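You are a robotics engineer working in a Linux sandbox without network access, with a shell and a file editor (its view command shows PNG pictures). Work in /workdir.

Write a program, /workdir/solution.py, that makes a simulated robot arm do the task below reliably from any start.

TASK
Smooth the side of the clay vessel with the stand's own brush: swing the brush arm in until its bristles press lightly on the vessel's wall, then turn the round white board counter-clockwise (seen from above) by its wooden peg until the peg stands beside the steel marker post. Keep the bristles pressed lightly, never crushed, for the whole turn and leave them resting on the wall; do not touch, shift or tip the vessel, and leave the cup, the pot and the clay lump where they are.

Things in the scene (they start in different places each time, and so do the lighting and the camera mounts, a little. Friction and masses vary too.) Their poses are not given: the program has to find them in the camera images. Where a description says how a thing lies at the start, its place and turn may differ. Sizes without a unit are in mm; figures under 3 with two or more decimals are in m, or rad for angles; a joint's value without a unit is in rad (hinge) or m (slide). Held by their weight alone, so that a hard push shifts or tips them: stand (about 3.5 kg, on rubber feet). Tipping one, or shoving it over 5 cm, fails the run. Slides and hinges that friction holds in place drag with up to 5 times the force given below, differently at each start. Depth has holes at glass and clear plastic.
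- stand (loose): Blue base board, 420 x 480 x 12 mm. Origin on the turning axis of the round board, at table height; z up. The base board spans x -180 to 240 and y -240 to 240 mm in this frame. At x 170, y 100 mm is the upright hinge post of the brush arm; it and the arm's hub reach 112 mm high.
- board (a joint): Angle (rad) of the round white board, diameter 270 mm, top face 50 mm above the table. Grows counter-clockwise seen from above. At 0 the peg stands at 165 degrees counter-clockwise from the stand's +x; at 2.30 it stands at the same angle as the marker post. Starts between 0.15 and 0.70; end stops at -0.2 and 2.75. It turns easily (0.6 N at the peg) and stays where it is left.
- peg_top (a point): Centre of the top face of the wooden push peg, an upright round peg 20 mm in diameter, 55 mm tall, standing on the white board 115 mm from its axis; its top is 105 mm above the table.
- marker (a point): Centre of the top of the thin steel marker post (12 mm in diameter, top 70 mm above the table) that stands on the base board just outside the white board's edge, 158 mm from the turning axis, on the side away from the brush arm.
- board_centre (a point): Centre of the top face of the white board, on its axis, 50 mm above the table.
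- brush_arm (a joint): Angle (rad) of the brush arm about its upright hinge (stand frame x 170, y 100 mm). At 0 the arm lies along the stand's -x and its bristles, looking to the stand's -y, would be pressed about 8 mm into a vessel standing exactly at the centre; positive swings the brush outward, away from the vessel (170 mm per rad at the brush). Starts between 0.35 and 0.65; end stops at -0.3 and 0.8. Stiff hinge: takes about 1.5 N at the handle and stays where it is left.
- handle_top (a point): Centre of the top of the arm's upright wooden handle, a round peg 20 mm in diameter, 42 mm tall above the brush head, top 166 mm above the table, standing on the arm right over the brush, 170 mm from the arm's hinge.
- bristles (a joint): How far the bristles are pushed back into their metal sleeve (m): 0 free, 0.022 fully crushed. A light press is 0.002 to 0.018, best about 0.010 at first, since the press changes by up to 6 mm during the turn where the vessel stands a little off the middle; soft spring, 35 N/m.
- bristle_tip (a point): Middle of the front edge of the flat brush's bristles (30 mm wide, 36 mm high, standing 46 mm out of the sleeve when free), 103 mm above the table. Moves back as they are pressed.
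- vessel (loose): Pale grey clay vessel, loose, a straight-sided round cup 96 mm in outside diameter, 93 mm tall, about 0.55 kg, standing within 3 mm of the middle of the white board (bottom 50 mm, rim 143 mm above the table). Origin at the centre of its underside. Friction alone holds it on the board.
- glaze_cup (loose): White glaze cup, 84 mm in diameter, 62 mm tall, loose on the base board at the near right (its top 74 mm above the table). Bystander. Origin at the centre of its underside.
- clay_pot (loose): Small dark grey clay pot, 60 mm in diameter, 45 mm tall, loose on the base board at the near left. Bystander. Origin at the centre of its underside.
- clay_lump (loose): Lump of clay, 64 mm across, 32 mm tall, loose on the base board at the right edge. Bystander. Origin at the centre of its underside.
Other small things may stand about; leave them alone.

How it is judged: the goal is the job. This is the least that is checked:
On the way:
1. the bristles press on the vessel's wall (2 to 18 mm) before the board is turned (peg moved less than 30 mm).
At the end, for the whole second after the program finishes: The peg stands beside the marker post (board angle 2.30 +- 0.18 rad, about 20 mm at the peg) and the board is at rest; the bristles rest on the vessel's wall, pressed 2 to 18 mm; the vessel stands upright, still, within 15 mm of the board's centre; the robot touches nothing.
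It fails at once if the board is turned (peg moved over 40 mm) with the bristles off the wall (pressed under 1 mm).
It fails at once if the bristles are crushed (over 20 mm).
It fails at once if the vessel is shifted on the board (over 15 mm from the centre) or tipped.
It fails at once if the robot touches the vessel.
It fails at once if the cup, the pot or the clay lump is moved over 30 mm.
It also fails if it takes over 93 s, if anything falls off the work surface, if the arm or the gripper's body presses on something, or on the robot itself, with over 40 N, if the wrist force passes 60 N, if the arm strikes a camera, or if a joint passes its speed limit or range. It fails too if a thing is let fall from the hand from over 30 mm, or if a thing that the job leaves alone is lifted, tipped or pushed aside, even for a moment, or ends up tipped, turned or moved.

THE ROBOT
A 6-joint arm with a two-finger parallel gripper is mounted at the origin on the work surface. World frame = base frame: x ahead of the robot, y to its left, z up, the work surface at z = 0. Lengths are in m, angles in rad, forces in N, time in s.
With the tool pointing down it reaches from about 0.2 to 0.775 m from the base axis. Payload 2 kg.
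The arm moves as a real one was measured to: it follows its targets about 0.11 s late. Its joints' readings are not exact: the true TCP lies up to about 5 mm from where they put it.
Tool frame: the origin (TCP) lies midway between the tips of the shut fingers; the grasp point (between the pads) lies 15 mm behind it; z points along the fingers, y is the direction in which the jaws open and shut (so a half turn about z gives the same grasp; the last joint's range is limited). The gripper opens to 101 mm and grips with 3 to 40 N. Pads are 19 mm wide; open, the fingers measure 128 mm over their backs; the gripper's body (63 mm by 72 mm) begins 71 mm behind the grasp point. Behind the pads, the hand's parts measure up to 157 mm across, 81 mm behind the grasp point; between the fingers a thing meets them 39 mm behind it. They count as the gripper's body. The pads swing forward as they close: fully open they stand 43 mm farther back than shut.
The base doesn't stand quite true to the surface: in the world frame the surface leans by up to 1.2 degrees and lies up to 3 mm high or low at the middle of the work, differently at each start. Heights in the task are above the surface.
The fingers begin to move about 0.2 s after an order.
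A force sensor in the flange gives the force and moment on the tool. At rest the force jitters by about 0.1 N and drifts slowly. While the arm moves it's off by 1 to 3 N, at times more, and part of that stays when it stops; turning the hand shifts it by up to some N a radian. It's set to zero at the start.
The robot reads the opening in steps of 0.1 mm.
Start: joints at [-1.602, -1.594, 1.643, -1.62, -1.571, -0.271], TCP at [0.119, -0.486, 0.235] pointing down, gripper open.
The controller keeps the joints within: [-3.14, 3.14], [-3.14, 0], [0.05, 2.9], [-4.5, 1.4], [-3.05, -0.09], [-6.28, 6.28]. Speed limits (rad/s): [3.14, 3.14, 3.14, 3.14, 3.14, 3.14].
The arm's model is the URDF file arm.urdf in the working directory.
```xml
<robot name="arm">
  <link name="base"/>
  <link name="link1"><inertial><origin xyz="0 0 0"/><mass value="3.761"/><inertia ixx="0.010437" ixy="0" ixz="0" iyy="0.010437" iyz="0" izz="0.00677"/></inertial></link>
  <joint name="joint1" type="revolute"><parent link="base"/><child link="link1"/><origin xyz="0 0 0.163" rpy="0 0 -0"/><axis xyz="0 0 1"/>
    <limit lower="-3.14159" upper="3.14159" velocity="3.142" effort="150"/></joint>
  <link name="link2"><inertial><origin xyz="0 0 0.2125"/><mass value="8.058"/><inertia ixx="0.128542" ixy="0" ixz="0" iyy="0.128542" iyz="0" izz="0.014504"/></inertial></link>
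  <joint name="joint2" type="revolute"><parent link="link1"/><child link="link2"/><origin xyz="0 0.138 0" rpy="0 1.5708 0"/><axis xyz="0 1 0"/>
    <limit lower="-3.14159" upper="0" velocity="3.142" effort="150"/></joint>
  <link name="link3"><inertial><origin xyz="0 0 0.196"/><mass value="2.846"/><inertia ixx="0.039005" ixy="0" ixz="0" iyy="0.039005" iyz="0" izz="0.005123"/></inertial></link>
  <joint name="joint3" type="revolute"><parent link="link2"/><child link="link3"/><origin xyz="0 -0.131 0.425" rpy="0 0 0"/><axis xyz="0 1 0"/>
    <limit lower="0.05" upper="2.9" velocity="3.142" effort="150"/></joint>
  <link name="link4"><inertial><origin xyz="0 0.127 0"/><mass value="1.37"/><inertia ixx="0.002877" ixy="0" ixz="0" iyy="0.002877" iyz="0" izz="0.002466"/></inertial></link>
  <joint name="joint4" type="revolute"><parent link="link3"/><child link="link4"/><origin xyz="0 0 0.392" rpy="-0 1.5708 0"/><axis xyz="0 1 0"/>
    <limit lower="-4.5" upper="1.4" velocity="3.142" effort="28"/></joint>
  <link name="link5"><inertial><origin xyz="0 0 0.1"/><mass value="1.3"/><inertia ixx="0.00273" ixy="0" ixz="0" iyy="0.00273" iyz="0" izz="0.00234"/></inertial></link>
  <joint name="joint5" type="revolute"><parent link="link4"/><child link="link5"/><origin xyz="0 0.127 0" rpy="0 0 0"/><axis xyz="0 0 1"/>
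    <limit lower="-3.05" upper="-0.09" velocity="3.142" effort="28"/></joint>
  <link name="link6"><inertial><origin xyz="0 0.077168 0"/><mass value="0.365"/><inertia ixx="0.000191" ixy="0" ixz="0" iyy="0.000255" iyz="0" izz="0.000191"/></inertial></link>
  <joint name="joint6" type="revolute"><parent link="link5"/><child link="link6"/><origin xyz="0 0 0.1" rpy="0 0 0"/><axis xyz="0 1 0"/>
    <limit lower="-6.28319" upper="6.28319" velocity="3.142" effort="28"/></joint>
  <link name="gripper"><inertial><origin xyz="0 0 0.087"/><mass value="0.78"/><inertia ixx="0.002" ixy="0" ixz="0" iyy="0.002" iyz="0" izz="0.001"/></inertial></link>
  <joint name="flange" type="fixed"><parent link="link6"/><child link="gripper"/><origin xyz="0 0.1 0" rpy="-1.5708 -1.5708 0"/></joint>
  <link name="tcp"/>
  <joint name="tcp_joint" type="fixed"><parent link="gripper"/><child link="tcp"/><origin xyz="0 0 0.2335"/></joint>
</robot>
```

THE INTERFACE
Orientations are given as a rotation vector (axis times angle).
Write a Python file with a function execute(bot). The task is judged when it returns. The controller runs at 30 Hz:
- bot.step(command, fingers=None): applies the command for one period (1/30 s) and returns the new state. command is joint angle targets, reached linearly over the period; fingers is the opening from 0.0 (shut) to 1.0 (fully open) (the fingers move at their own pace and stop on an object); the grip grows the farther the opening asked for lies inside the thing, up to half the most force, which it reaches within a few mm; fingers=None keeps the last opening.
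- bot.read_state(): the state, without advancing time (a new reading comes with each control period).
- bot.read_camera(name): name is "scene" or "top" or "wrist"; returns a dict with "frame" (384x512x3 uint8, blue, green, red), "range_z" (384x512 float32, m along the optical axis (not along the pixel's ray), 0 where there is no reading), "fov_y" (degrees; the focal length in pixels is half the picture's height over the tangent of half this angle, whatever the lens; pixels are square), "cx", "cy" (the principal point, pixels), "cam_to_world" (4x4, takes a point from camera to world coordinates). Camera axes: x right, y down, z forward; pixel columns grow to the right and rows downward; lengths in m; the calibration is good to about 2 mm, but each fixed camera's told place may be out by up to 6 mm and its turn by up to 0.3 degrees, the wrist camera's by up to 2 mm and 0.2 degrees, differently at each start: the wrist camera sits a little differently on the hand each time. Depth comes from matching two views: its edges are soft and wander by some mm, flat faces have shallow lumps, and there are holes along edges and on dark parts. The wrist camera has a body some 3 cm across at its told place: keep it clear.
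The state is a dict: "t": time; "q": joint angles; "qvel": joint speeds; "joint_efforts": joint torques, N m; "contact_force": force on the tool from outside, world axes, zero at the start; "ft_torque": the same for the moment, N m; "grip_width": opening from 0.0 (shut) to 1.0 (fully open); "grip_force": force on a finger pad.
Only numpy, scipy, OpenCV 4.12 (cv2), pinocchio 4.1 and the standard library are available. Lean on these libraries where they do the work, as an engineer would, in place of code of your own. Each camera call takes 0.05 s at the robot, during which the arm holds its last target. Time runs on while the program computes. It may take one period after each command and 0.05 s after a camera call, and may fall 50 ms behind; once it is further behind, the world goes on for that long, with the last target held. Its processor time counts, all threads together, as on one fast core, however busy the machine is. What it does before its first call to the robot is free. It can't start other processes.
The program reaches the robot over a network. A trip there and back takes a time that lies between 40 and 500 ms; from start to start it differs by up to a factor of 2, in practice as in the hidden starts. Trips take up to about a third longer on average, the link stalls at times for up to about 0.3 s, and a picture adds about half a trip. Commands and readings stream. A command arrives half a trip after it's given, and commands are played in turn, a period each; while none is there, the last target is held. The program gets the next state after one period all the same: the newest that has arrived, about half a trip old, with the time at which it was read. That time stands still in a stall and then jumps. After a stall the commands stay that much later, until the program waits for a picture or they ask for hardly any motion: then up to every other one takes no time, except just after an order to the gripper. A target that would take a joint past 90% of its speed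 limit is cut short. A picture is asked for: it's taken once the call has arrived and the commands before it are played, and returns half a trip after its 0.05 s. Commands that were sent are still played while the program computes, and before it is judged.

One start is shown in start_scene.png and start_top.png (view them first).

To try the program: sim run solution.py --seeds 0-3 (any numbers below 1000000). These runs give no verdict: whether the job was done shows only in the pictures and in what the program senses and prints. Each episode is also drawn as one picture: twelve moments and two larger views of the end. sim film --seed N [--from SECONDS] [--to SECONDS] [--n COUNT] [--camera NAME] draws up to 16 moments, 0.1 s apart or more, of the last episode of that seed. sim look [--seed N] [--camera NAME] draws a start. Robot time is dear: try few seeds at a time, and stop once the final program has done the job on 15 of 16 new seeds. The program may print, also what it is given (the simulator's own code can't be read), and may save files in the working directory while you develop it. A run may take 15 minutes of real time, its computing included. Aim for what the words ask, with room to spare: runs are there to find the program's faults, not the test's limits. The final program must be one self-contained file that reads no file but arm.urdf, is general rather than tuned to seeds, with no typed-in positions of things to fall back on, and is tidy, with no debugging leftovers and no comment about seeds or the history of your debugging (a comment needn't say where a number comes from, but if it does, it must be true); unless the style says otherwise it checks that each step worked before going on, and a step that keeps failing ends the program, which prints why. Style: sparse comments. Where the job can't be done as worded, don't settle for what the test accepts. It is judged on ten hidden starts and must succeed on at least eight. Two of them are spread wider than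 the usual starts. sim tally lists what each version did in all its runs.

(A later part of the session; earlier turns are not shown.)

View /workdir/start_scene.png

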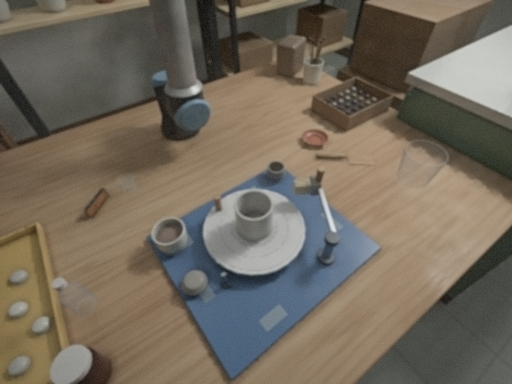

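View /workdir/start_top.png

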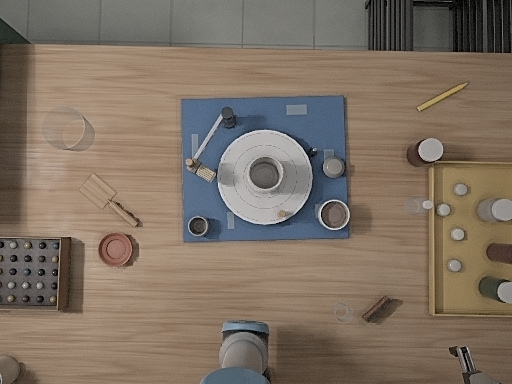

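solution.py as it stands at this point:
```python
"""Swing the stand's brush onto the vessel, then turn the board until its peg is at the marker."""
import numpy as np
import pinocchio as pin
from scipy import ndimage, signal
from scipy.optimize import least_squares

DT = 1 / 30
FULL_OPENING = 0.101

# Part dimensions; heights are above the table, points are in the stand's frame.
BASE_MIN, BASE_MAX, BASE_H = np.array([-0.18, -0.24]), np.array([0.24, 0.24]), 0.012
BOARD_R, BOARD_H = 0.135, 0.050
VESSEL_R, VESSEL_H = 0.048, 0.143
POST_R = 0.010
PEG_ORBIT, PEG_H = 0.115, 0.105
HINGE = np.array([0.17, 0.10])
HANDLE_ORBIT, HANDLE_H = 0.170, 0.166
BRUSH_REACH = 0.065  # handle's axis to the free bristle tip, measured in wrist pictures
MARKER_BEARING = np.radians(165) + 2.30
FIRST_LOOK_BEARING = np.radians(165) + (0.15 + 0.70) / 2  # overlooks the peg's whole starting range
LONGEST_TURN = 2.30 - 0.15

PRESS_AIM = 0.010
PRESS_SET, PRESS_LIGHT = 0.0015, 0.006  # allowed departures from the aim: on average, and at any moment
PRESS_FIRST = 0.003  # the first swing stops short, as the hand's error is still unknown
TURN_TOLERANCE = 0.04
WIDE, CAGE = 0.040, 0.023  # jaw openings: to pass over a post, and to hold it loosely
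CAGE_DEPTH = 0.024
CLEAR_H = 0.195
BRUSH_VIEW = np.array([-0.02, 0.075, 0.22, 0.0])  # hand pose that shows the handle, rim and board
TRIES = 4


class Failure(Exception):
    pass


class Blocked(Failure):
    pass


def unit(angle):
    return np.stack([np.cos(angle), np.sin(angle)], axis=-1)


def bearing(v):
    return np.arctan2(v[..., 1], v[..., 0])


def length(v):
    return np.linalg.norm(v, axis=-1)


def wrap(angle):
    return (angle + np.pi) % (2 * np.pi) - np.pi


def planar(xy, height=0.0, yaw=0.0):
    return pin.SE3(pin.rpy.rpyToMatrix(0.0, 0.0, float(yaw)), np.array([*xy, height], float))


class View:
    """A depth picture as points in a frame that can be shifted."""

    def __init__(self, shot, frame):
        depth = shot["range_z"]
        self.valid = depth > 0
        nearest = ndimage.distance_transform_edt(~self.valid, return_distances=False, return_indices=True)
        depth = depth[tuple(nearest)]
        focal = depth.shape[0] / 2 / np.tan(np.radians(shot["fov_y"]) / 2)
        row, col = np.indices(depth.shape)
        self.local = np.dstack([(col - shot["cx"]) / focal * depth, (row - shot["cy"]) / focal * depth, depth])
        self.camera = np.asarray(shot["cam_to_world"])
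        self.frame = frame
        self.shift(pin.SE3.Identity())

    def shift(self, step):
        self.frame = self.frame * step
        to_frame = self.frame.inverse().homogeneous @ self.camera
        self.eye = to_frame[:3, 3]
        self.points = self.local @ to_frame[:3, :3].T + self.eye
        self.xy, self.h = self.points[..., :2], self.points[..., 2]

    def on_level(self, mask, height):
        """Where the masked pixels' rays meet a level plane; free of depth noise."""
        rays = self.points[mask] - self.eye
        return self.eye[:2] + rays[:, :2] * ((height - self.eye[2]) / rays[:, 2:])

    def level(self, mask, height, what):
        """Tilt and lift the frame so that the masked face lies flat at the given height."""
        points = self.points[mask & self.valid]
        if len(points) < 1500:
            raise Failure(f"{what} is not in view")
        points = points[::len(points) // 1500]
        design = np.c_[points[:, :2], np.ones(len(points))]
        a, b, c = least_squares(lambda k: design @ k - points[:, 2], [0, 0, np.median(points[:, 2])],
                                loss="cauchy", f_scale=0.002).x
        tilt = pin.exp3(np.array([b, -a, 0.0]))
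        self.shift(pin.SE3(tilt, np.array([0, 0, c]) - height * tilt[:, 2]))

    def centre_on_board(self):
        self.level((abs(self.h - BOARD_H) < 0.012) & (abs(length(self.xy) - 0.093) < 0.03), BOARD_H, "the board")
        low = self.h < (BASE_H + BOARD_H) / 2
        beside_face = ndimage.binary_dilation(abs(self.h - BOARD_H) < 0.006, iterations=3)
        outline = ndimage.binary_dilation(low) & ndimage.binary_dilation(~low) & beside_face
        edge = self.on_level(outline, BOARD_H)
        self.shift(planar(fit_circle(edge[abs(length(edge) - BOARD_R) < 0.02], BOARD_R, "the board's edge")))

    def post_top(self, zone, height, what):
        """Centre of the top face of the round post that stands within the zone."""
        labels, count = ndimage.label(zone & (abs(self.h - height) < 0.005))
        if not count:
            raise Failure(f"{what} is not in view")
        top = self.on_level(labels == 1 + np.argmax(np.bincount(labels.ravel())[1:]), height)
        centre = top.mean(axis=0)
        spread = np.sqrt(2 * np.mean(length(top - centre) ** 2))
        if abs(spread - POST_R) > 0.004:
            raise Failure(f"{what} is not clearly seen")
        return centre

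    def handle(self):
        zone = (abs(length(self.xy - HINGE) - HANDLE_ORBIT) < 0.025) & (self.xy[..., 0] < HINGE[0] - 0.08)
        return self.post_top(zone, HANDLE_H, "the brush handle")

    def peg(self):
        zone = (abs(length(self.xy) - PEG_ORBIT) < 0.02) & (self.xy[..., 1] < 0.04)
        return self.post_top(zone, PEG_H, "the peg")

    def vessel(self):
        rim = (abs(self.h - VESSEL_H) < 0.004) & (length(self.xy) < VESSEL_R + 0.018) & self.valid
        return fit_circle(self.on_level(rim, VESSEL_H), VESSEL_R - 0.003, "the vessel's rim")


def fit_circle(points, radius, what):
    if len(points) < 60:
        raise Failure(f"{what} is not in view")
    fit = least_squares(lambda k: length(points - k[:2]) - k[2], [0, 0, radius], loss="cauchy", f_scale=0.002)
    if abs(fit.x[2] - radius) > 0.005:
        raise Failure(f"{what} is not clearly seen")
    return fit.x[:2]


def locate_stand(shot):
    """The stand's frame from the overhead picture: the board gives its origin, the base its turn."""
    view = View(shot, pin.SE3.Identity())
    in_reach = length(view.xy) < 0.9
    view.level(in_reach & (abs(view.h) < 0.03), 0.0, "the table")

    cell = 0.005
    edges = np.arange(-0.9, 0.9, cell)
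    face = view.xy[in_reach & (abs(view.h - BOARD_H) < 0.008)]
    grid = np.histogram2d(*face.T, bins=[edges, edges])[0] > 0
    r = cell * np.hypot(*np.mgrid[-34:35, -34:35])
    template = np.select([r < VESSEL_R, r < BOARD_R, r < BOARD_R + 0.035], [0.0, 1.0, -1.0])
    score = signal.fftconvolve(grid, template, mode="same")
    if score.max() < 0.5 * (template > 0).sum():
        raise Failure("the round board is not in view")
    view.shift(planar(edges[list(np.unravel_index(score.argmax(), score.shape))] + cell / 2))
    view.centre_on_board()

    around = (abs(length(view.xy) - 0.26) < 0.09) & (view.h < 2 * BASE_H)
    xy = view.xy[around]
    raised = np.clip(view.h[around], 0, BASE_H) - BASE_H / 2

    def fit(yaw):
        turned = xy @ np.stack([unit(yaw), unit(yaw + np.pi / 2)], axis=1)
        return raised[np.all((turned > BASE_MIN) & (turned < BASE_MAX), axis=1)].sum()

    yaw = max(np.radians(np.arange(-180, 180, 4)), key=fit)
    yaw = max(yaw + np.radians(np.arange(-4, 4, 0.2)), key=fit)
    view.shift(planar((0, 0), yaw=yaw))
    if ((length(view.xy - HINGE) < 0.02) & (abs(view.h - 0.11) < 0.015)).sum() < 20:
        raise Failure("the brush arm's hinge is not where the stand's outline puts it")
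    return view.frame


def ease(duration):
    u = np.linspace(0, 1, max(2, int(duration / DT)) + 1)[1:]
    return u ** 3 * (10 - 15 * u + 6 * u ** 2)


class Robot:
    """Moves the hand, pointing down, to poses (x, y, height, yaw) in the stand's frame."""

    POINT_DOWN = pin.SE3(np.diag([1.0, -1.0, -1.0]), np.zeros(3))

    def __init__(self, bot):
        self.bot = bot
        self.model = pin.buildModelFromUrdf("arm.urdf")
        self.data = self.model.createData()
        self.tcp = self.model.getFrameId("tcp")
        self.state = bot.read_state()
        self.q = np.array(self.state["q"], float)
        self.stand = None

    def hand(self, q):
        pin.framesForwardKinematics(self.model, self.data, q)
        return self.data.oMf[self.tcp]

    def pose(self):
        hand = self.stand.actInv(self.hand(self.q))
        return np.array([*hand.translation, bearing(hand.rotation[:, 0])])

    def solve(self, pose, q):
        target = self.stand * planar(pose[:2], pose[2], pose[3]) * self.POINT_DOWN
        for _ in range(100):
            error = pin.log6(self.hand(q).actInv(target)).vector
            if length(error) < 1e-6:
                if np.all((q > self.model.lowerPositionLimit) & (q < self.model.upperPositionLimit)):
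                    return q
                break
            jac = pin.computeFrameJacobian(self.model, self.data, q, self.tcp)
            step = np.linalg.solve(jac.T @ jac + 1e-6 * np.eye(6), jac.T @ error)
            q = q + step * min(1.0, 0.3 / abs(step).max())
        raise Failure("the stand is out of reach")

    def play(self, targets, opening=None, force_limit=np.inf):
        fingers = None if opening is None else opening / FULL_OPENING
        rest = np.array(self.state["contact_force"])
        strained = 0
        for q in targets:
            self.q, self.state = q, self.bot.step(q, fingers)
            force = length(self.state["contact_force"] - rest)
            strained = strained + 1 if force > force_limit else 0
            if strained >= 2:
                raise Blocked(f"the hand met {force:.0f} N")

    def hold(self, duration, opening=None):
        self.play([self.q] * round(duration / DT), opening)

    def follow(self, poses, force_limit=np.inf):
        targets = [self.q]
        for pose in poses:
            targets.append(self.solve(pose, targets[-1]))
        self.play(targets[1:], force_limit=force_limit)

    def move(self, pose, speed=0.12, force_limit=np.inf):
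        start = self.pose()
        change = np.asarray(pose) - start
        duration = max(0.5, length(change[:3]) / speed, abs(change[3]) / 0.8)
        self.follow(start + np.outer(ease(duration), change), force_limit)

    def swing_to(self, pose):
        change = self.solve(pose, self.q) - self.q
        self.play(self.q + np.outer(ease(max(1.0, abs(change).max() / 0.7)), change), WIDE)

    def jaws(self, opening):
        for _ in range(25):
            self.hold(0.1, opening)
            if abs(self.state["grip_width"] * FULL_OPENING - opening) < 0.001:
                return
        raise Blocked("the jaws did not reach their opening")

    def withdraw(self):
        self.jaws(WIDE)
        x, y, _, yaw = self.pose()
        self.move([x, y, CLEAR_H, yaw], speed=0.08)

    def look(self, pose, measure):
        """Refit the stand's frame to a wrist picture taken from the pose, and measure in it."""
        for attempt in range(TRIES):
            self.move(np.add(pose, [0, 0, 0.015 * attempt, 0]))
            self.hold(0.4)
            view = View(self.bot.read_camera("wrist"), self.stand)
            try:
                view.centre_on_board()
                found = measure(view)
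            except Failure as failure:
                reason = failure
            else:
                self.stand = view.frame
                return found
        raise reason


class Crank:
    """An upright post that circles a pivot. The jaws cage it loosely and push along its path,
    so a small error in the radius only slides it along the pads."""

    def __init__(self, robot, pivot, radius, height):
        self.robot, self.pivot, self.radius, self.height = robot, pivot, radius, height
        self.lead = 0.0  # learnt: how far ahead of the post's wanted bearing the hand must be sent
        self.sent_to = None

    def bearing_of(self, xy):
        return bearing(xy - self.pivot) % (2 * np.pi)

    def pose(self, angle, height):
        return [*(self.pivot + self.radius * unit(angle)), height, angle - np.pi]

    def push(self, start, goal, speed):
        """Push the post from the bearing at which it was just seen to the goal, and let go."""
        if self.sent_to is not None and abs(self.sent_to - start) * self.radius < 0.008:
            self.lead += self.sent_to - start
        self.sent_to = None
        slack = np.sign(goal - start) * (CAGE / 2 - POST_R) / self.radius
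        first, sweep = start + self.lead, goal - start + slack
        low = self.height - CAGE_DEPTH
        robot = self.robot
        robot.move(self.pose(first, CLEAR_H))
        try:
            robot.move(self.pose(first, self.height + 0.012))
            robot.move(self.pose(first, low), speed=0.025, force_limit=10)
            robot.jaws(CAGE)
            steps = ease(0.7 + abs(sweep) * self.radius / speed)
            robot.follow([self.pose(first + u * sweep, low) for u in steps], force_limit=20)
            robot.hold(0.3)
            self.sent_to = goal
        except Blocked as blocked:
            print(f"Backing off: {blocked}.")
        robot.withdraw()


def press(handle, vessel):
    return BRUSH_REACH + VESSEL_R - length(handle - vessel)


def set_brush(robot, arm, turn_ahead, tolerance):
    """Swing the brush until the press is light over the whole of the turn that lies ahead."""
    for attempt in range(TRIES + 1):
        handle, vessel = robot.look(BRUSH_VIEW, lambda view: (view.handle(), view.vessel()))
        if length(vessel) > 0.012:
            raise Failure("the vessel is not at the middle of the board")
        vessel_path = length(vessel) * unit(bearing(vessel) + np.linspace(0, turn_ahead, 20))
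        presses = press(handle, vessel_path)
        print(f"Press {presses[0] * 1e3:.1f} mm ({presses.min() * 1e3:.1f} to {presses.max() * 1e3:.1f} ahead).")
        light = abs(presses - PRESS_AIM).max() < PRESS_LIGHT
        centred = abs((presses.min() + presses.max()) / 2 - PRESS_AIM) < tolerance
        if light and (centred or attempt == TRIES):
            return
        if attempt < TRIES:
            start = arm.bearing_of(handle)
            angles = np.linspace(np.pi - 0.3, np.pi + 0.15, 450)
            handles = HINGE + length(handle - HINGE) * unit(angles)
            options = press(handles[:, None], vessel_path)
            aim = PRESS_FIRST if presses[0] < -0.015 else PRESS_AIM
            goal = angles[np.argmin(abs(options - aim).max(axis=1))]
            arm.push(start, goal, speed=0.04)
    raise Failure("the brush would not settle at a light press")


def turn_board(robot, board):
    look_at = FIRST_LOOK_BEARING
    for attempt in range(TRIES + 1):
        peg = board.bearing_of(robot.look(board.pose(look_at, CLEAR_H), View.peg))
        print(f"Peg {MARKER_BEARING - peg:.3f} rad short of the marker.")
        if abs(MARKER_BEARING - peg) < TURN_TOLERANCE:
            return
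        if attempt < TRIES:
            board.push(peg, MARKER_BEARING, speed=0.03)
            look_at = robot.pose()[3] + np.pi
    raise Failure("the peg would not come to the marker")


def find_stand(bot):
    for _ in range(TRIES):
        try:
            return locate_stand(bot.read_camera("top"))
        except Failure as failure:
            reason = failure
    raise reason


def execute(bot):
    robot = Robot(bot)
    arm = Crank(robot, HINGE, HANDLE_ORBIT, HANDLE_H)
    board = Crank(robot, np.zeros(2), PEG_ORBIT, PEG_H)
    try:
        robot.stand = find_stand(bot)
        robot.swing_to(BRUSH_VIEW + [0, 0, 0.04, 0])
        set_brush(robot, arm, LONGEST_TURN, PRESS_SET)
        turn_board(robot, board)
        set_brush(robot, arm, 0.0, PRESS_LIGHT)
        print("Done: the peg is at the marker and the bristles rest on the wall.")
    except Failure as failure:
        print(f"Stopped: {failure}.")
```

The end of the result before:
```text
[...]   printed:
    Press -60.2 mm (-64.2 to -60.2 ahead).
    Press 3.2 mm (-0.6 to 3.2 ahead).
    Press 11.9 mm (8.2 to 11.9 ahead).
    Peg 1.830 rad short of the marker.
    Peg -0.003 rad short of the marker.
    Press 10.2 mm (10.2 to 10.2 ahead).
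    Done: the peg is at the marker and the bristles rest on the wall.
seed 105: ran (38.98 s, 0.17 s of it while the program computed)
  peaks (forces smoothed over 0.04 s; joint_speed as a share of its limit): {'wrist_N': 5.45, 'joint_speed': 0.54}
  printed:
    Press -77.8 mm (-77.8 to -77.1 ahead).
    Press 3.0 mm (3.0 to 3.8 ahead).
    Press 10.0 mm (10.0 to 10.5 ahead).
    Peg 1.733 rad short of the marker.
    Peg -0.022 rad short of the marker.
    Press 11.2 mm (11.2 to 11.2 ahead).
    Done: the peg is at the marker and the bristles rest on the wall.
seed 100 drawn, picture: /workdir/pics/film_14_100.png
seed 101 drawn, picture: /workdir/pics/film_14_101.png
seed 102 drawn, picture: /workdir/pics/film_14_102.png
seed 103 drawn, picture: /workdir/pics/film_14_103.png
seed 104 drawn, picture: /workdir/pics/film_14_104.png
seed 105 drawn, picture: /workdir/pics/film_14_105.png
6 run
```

```bash
cd /workdir; python3 - <<'E'
s=open('solution.py').read()
s=s.replace('''def wrap(angle):
    return (angle + np.pi) % (2 * np.pi) - np.pi


''','').replace("allowed departures from the aim: on average, and at any moment","allowed departures from the aim: at mid-range, and at any moment")
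open('solution.py','w').write(s)
t=s.replace("PRESS_FIRST = 0.003","PRESS_FIRST = 0.014").replace("board.push(peg, MARKER_BEARING, speed=0.03)","board.push(peg, MARKER_BEARING+(0.12 if attempt==0 else 0), speed=0.03)")
open('dev/forced.py','w').write(t)
E
sim run dev/forced.py --seeds 12
```

```text
seed 12: ran (47.91 s, 0.11 s of it while the program computed)
  peaks (forces smoothed over 0.04 s; joint_speed as a share of its limit): {'wrist_N': 5.86, 'joint_speed': 0.55}
  printed:
    Press -93.4 mm (-93.5 to -93.4 ahead).
    Press 13.0 mm (13.0 to 13.3 ahead).
    Press 10.9 mm (10.9 to 11.2 ahead).
    Peg 1.772 rad short of the marker.
    Peg -0.146 rad short of the marker.
    Peg 0.029 rad short of the marker.
    Press 11.9 mm (11.9 to 11.9 ahead).
    Done: the peg is at the marker and the bristles rest on the wall.
seed 12 drawn, picture: /workdir/pics/film_15_12.png
1 run
```

```bash
cd /workdir; sim run solution.py --seeds 200-207 > dev/f1.txt; grep -v drawn dev/f1.txt | sed 's/(forces.*limit)//' | grep -v 'printed:'; if [ $(grep -c Done dev/f1.txt) = 8 ]; then sim run solution.py --seeds 208-215 > dev/f2.txt; grep -v drawn dev/f2.txt | sed 's/(forces.*limit)//'| grep -v 'printed:'; fi; sim tally
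python3 - <<'E'
import cv2,glob,numpy as np
I=[]
for s in range(200,216):
    f=glob.glob(f'pics/film_*_{s}.png')
    if f:
        im=cv2.imread(f[0])[675:1025,130:600].copy();cv2.putText(im,str(s),(5,25),0,.8,(0,0,255),2);I.append(im)
cv2.imwrite('dev/a.png',np.vstack([np.hstack(I[i:i+4]) for i in range(0,len(I),4)]))
E
```

View /workdir/dev/a.png

```text
seed 200: ran (40.23 s, 0.13 s of it while the program computed)
  peaks : {'wrist_N': 8.57, 'joint_speed': 0.54}
    Press -61.6 mm (-63.1 to -61.3 ahead).
    Press 1.6 mm (0.3 to 2.1 ahead).
    Press 10.3 mm (8.9 to 10.7 ahead).
    Peg 2.125 rad short of the marker.
    Peg -0.023 rad short of the marker.
    Press 10.5 mm (10.5 to 10.5 ahead).
    Done: the peg is at the marker and the bristles rest on the wall.
seed 201: ran (37.78 s, 0.14 s of it while the program computed)
  peaks : {'wrist_N': 6.4, 'joint_speed': 0.54}
    Press -51.1 mm (-51.5 to -50.1 ahead).
    Press 1.8 mm (1.1 to 2.6 ahead).
    Press 9.4 mm (8.7 to 10.4 ahead).
    Peg 1.700 rad short of the marker.
    Peg -0.008 rad short of the marker.
    Press 10.6 mm (10.6 to 10.6 ahead).
    Done: the peg is at the marker and the bristles rest on the wall.
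seed 202: ran (41.39 s, 0.12 s of it while the program computed)
  peaks : {'wrist_N': 4.44, 'joint_speed': 0.53}
    Press -81.7 mm (-83.3 to -81.7 ahead).
    Press 2.6 mm (1.0 to 2.6 ahead).
    Press 10.8 mm (9.1 to 10.8 ahead).
    Peg 2.075 rad short of the marker.
    Peg -0.006 rad short of the marker.
    Press 10.4 mm (10.4 to 10.4 ahead).
    Done: the peg is at the marker and the bristles rest on the wall.
seed 203: ran (38.97 s, 0.12 s of it while the program computed)
  peaks : {'wrist_N': 6.8, 'joint_speed': 0.54}
    Press -56.2 mm (-60.8 to -56.2 ahead).
    Press 4.1 mm (-0.4 to 4.1 ahead).
    Press 12.1 mm (7.7 to 12.1 ahead).
    Peg 1.737 rad short of the marker.
    Peg -0.007 rad short of the marker.
    Press 9.8 mm (9.8 to 9.8 ahead).
    Done: the peg is at the marker and the bristles rest on the wall.
seed 204: ran (39.68 s, 0.07 s of it while the program computed)
  peaks : {'wrist_N': 8.17, 'joint_speed': 0.55}
    Press -77.4 mm (-78.3 to -77.4 ahead).
    Press 1.9 mm (1.1 to 1.9 ahead).
    Press 10.7 mm (9.7 to 10.7 ahead).
    Peg 1.880 rad short of the marker.
    Peg -0.014 rad short of the marker.
    Press 10.1 mm (10.1 to 10.1 ahead).
    Done: the peg is at the marker and the bristles rest on the wall.
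seed 205: ran (39.66 s, 0.07 s of it while the program computed)
  peaks : {'wrist_N': 5.61, 'joint_speed': 0.54}
    Press -68.3 mm (-68.3 to -67.3 ahead).
    Press 0.9 mm (0.9 to 2.1 ahead).
    Press 9.9 mm (9.9 to 10.9 ahead).
    Peg 2.045 rad short of the marker.
    Peg -0.034 rad short of the marker.
    Press 11.8 mm (11.8 to 11.8 ahead).
    Done: the peg is at the marker and the bristles rest on the wall.
seed 206: ran (39.18 s, 0.17 s of it while the program computed)
  peaks : {'wrist_N': 5.45, 'joint_speed': 0.53}
    Press -78.2 mm (-78.2 to -75.5 ahead).
    Press 0.2 mm (0.2 to 3.7 ahead).
    Press 8.5 mm (8.5 to 11.9 ahead).
    Peg 1.820 rad short of the marker.
    Peg -0.031 rad short of the marker.
    Press 12.2 mm (12.2 to 12.2 ahead).
    Done: the peg is at the marker and the bristles rest on the wall.
seed 207: ran (38.92 s, 0.08 s of it while the program computed)
  peaks : {'wrist_N': 6.87, 'joint_speed': 0.54}
    Press -51.5 mm (-52.1 to -50.4 ahead).
    Press -0.0 mm (-0.0 to 1.6 ahead).
    Press 8.9 mm (8.9 to 10.4 ahead).
    Peg 1.956 rad short of the marker.
    Peg -0.033 rad short of the marker.
    Press 10.5 mm (10.5 to 10.5 ahead).
    Done: the peg is at the marker and the bristles rest on the wall.
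8 run
seed 208: ran (40.78 s, 0.08 s of it while the program computed)
  peaks : {'wrist_N': 4.5, 'joint_speed': 0.54}
    Press -90.8 mm (-93.5 to -90.0 ahead).
    Press 3.4 mm (2.0 to 4.6 ahead).
    Press 10.2 mm (8.6 to 11.4 ahead).
    Peg 2.114 rad short of the marker.
    Peg -0.023 rad short of the marker.
    Press 9.7 mm (9.7 to 9.7 ahead).
    Done: the peg is at the marker and the bristles rest on the wall.
seed 209: ran (40.36 s, 0.11 s of it while the program computed)
  peaks : {'wrist_N': 4.75, 'joint_speed': 0.54}
    Press -72.4 mm (-76.7 to -72.4 ahead).
    Press 4.7 mm (0.5 to 4.7 ahead).
    Press 11.7 mm (7.6 to 11.7 ahead).
    Peg 2.068 rad short of the marker.
    Peg -0.018 rad short of the marker.
    Press 8.8 mm (8.8 to 8.8 ahead).
    Done: the peg is at the marker and the bristles rest on the wall.
seed 210: ran (38.47 s, 0.1 s of it while the program computed)
  peaks : {'wrist_N': 5.05, 'joint_speed': 0.53}
    Press -71.3 mm (-74.3 to -71.3 ahead).
    Press 5.3 mm (2.2 to 5.3 ahead).
    Press 10.8 mm (7.6 to 10.8 ahead).
    Peg 1.618 rad short of the marker.
    Peg -0.007 rad short of the marker.
    Press 8.7 mm (8.7 to 8.7 ahead).
    Done: the peg is at the marker and the bristles rest on the wall.
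seed 211: ran (40.72 s, 0.1 s of it while the program computed)
  peaks : {'wrist_N': 4.97, 'joint_speed': 0.52}
    Press -57.5 mm (-63.1 to -57.5 ahead).
    Press 4.8 mm (-0.5 to 4.8 ahead).
    Press 12.8 mm (7.2 to 12.8 ahead).
    Peg 2.101 rad short of the marker.
    Peg -0.017 rad short of the marker.
    Press 8.9 mm (8.9 to 8.9 ahead).
    Done: the peg is at the marker and the bristles rest on the wall.
seed 212: ran (39.28 s, 0.08 s of it while the program computed)
  peaks : {'wrist_N': 7.54, 'joint_speed': 0.54}
    Press -63.7 mm (-63.8 to -63.4 ahead).
    Press 1.3 mm (1.1 to 1.5 ahead).
    Press 9.4 mm (9.2 to 9.8 ahead).
    Peg 1.966 rad short of the marker.
    Peg -0.004 rad short of the marker.
    Press 10.1 mm (10.1 to 10.1 ahead).
    Done: the peg is at the marker and the bristles rest on the wall.
seed 213: ran (39.88 s, 0.07 s of it while the program computed)
  peaks : {'wrist_N': 4.3, 'joint_speed': 0.54}
    Press -89.4 mm (-93.8 to -89.4 ahead).
    Press 4.7 mm (1.0 to 4.8 ahead).
    Press 12.0 mm (8.2 to 12.0 ahead).
    Peg 1.914 rad short of the marker.
    Peg -0.008 rad short of the marker.
    Press 9.4 mm (9.4 to 9.4 ahead).
    Done: the peg is at the marker and the bristles rest on the wall.
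seed 214: ran (39.67 s, 0.07 s of it while the program computed)
  peaks : {'wrist_N': 3.97, 'joint_speed': 0.53}
    Press -86.1 mm (-90.2 to -86.1 ahead).
    Press 4.7 mm (1.1 to 4.8 ahead).
    Press 12.0 mm (8.3 to 12.0 ahead).
    Peg 1.837 rad short of the marker.
    Peg -0.012 rad short of the marker.
    Press 9.8 mm (9.8 to 9.8 ahead).
    Done: the peg is at the marker and the bristles rest on the wall.
seed 215: ran (39.13 s, 0.07 s of it while the program computed)
  peaks : {'wrist_N': 5.79, 'joint_speed': 0.52}
    Press -51.4 mm (-51.4 to -49.8 ahead).
    Press 0.9 mm (0.9 to 2.8 ahead).
    Press 9.3 mm (9.3 to 10.9 ahead).
    Peg 1.724 rad short of the marker.
    Peg -0.018 rad short of the marker.
    Press 11.3 mm (11.3 to 11.3 ahead).
    Done: the peg is at the marker and the bristles rest on the wall.
8 run
version 1, dev/cap.py: 2 runs, on seeds 0-1; peak wrist force 0 N, highest fall 0 mm, largest shift of a thing to be left alone 0 mm
version 2, dev/cap2.py: 1 runs, on seeds 2; peak wrist force 1 N, highest fall 0 mm, largest shift of a thing to be left alone 0 mm
version 3, dev/run.py: 5 runs, on seeds 2,10-13; peak wrist force 8 N, highest fall 0 mm, largest shift of a thing to be left alone 0 mm
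version 4, solution.py: 6 runs, on seeds 100-105; peak wrist force 6 N, highest fall 0 mm, largest shift of a thing to be left alone 0 mm
version 5, dev/forced.py: 1 runs, on seeds 12; peak wrist force 6 N, highest fall 0 mm, largest shift of a thing to be left alone 0 mm
version 6, solution.py as it stands: 16 runs, on seeds 200-215; peak wrist force 9 N, highest fall 0 mm, largest shift of a thing to be left alone 0 mm
```

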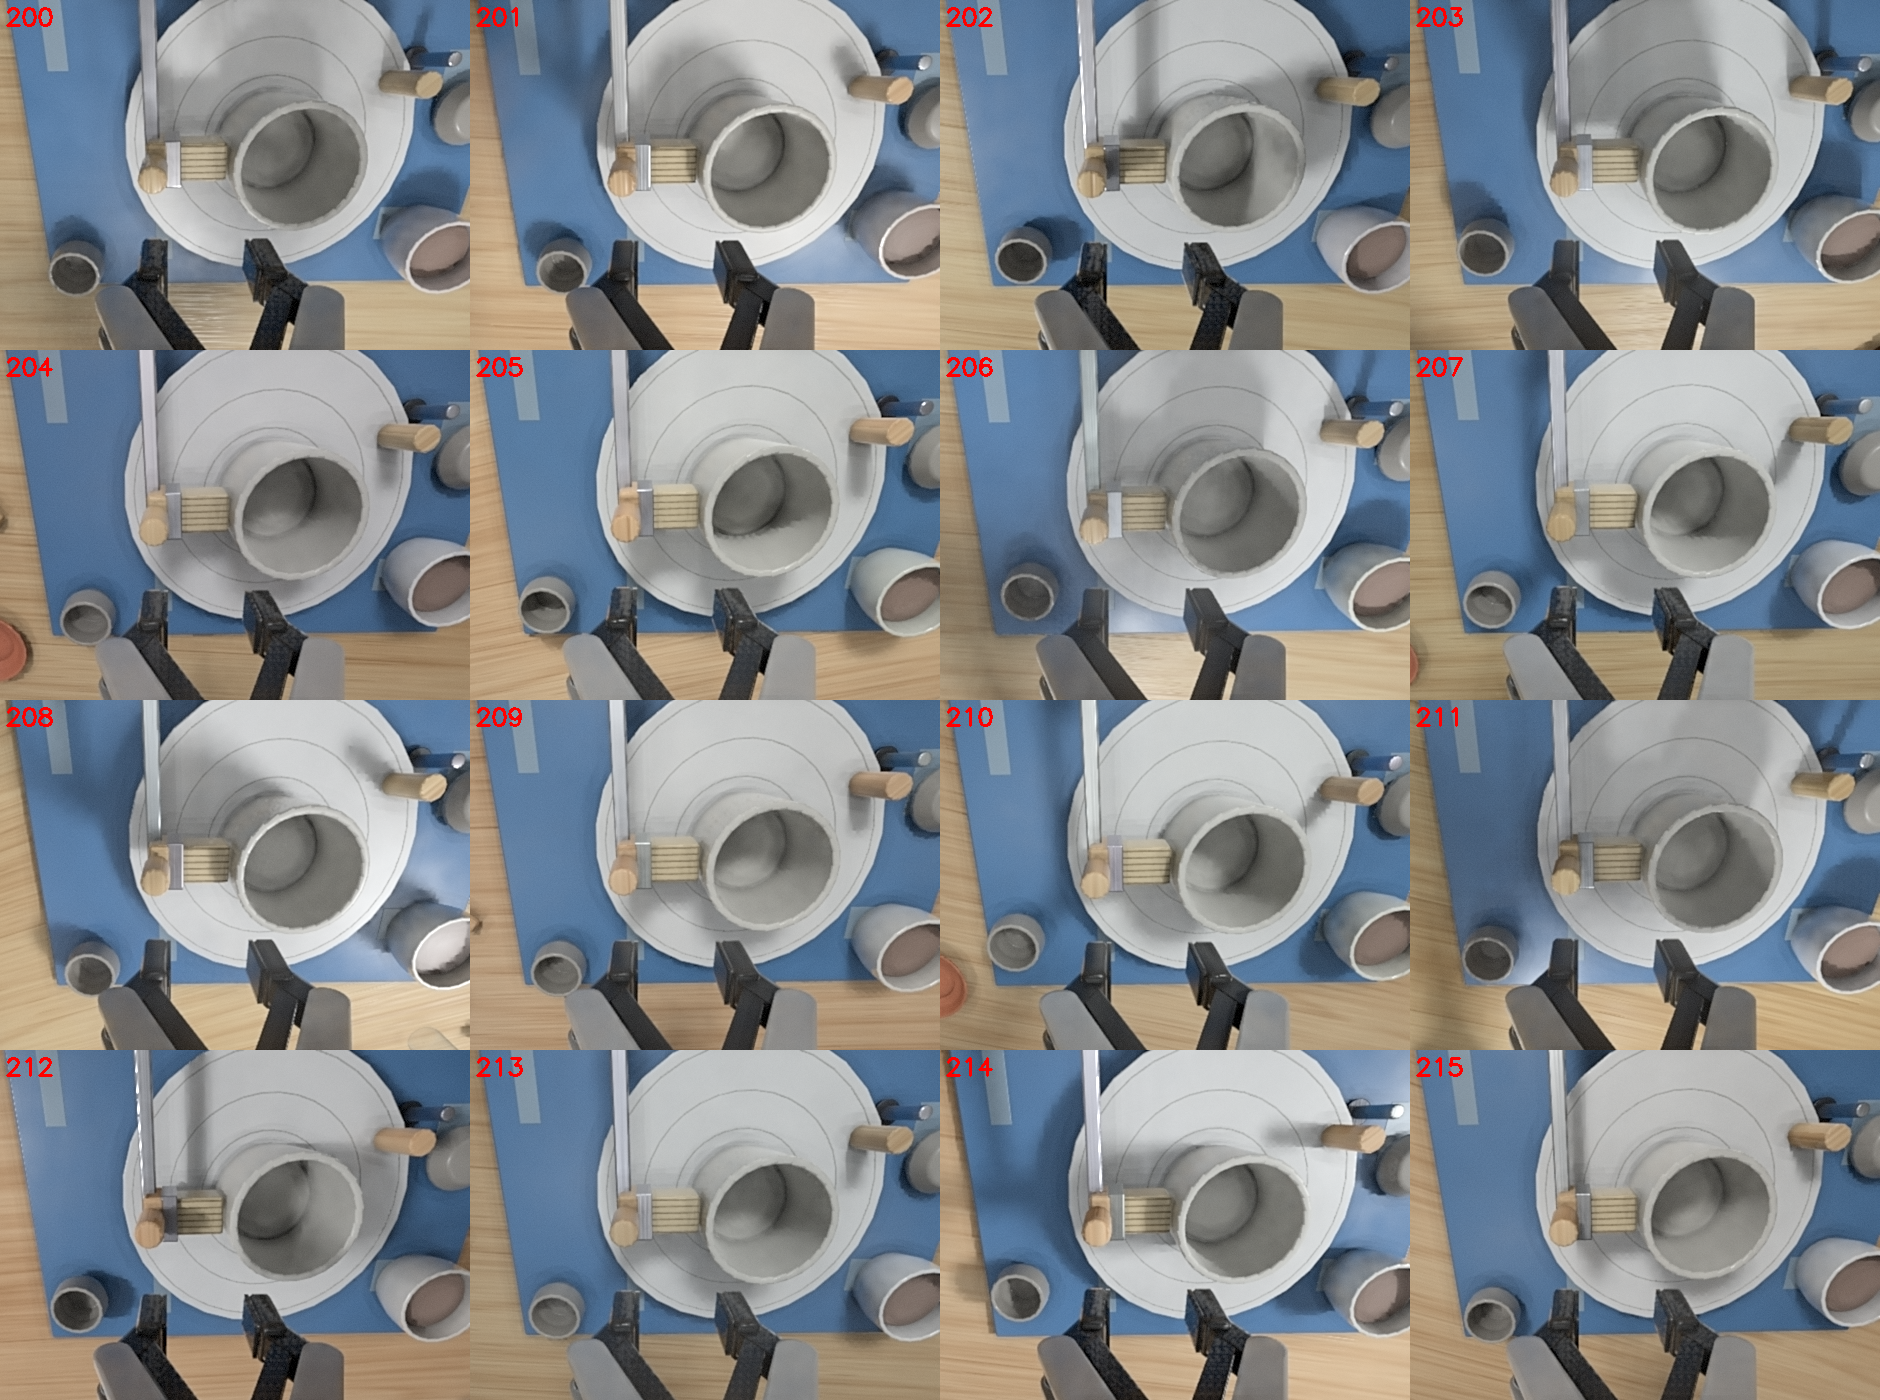

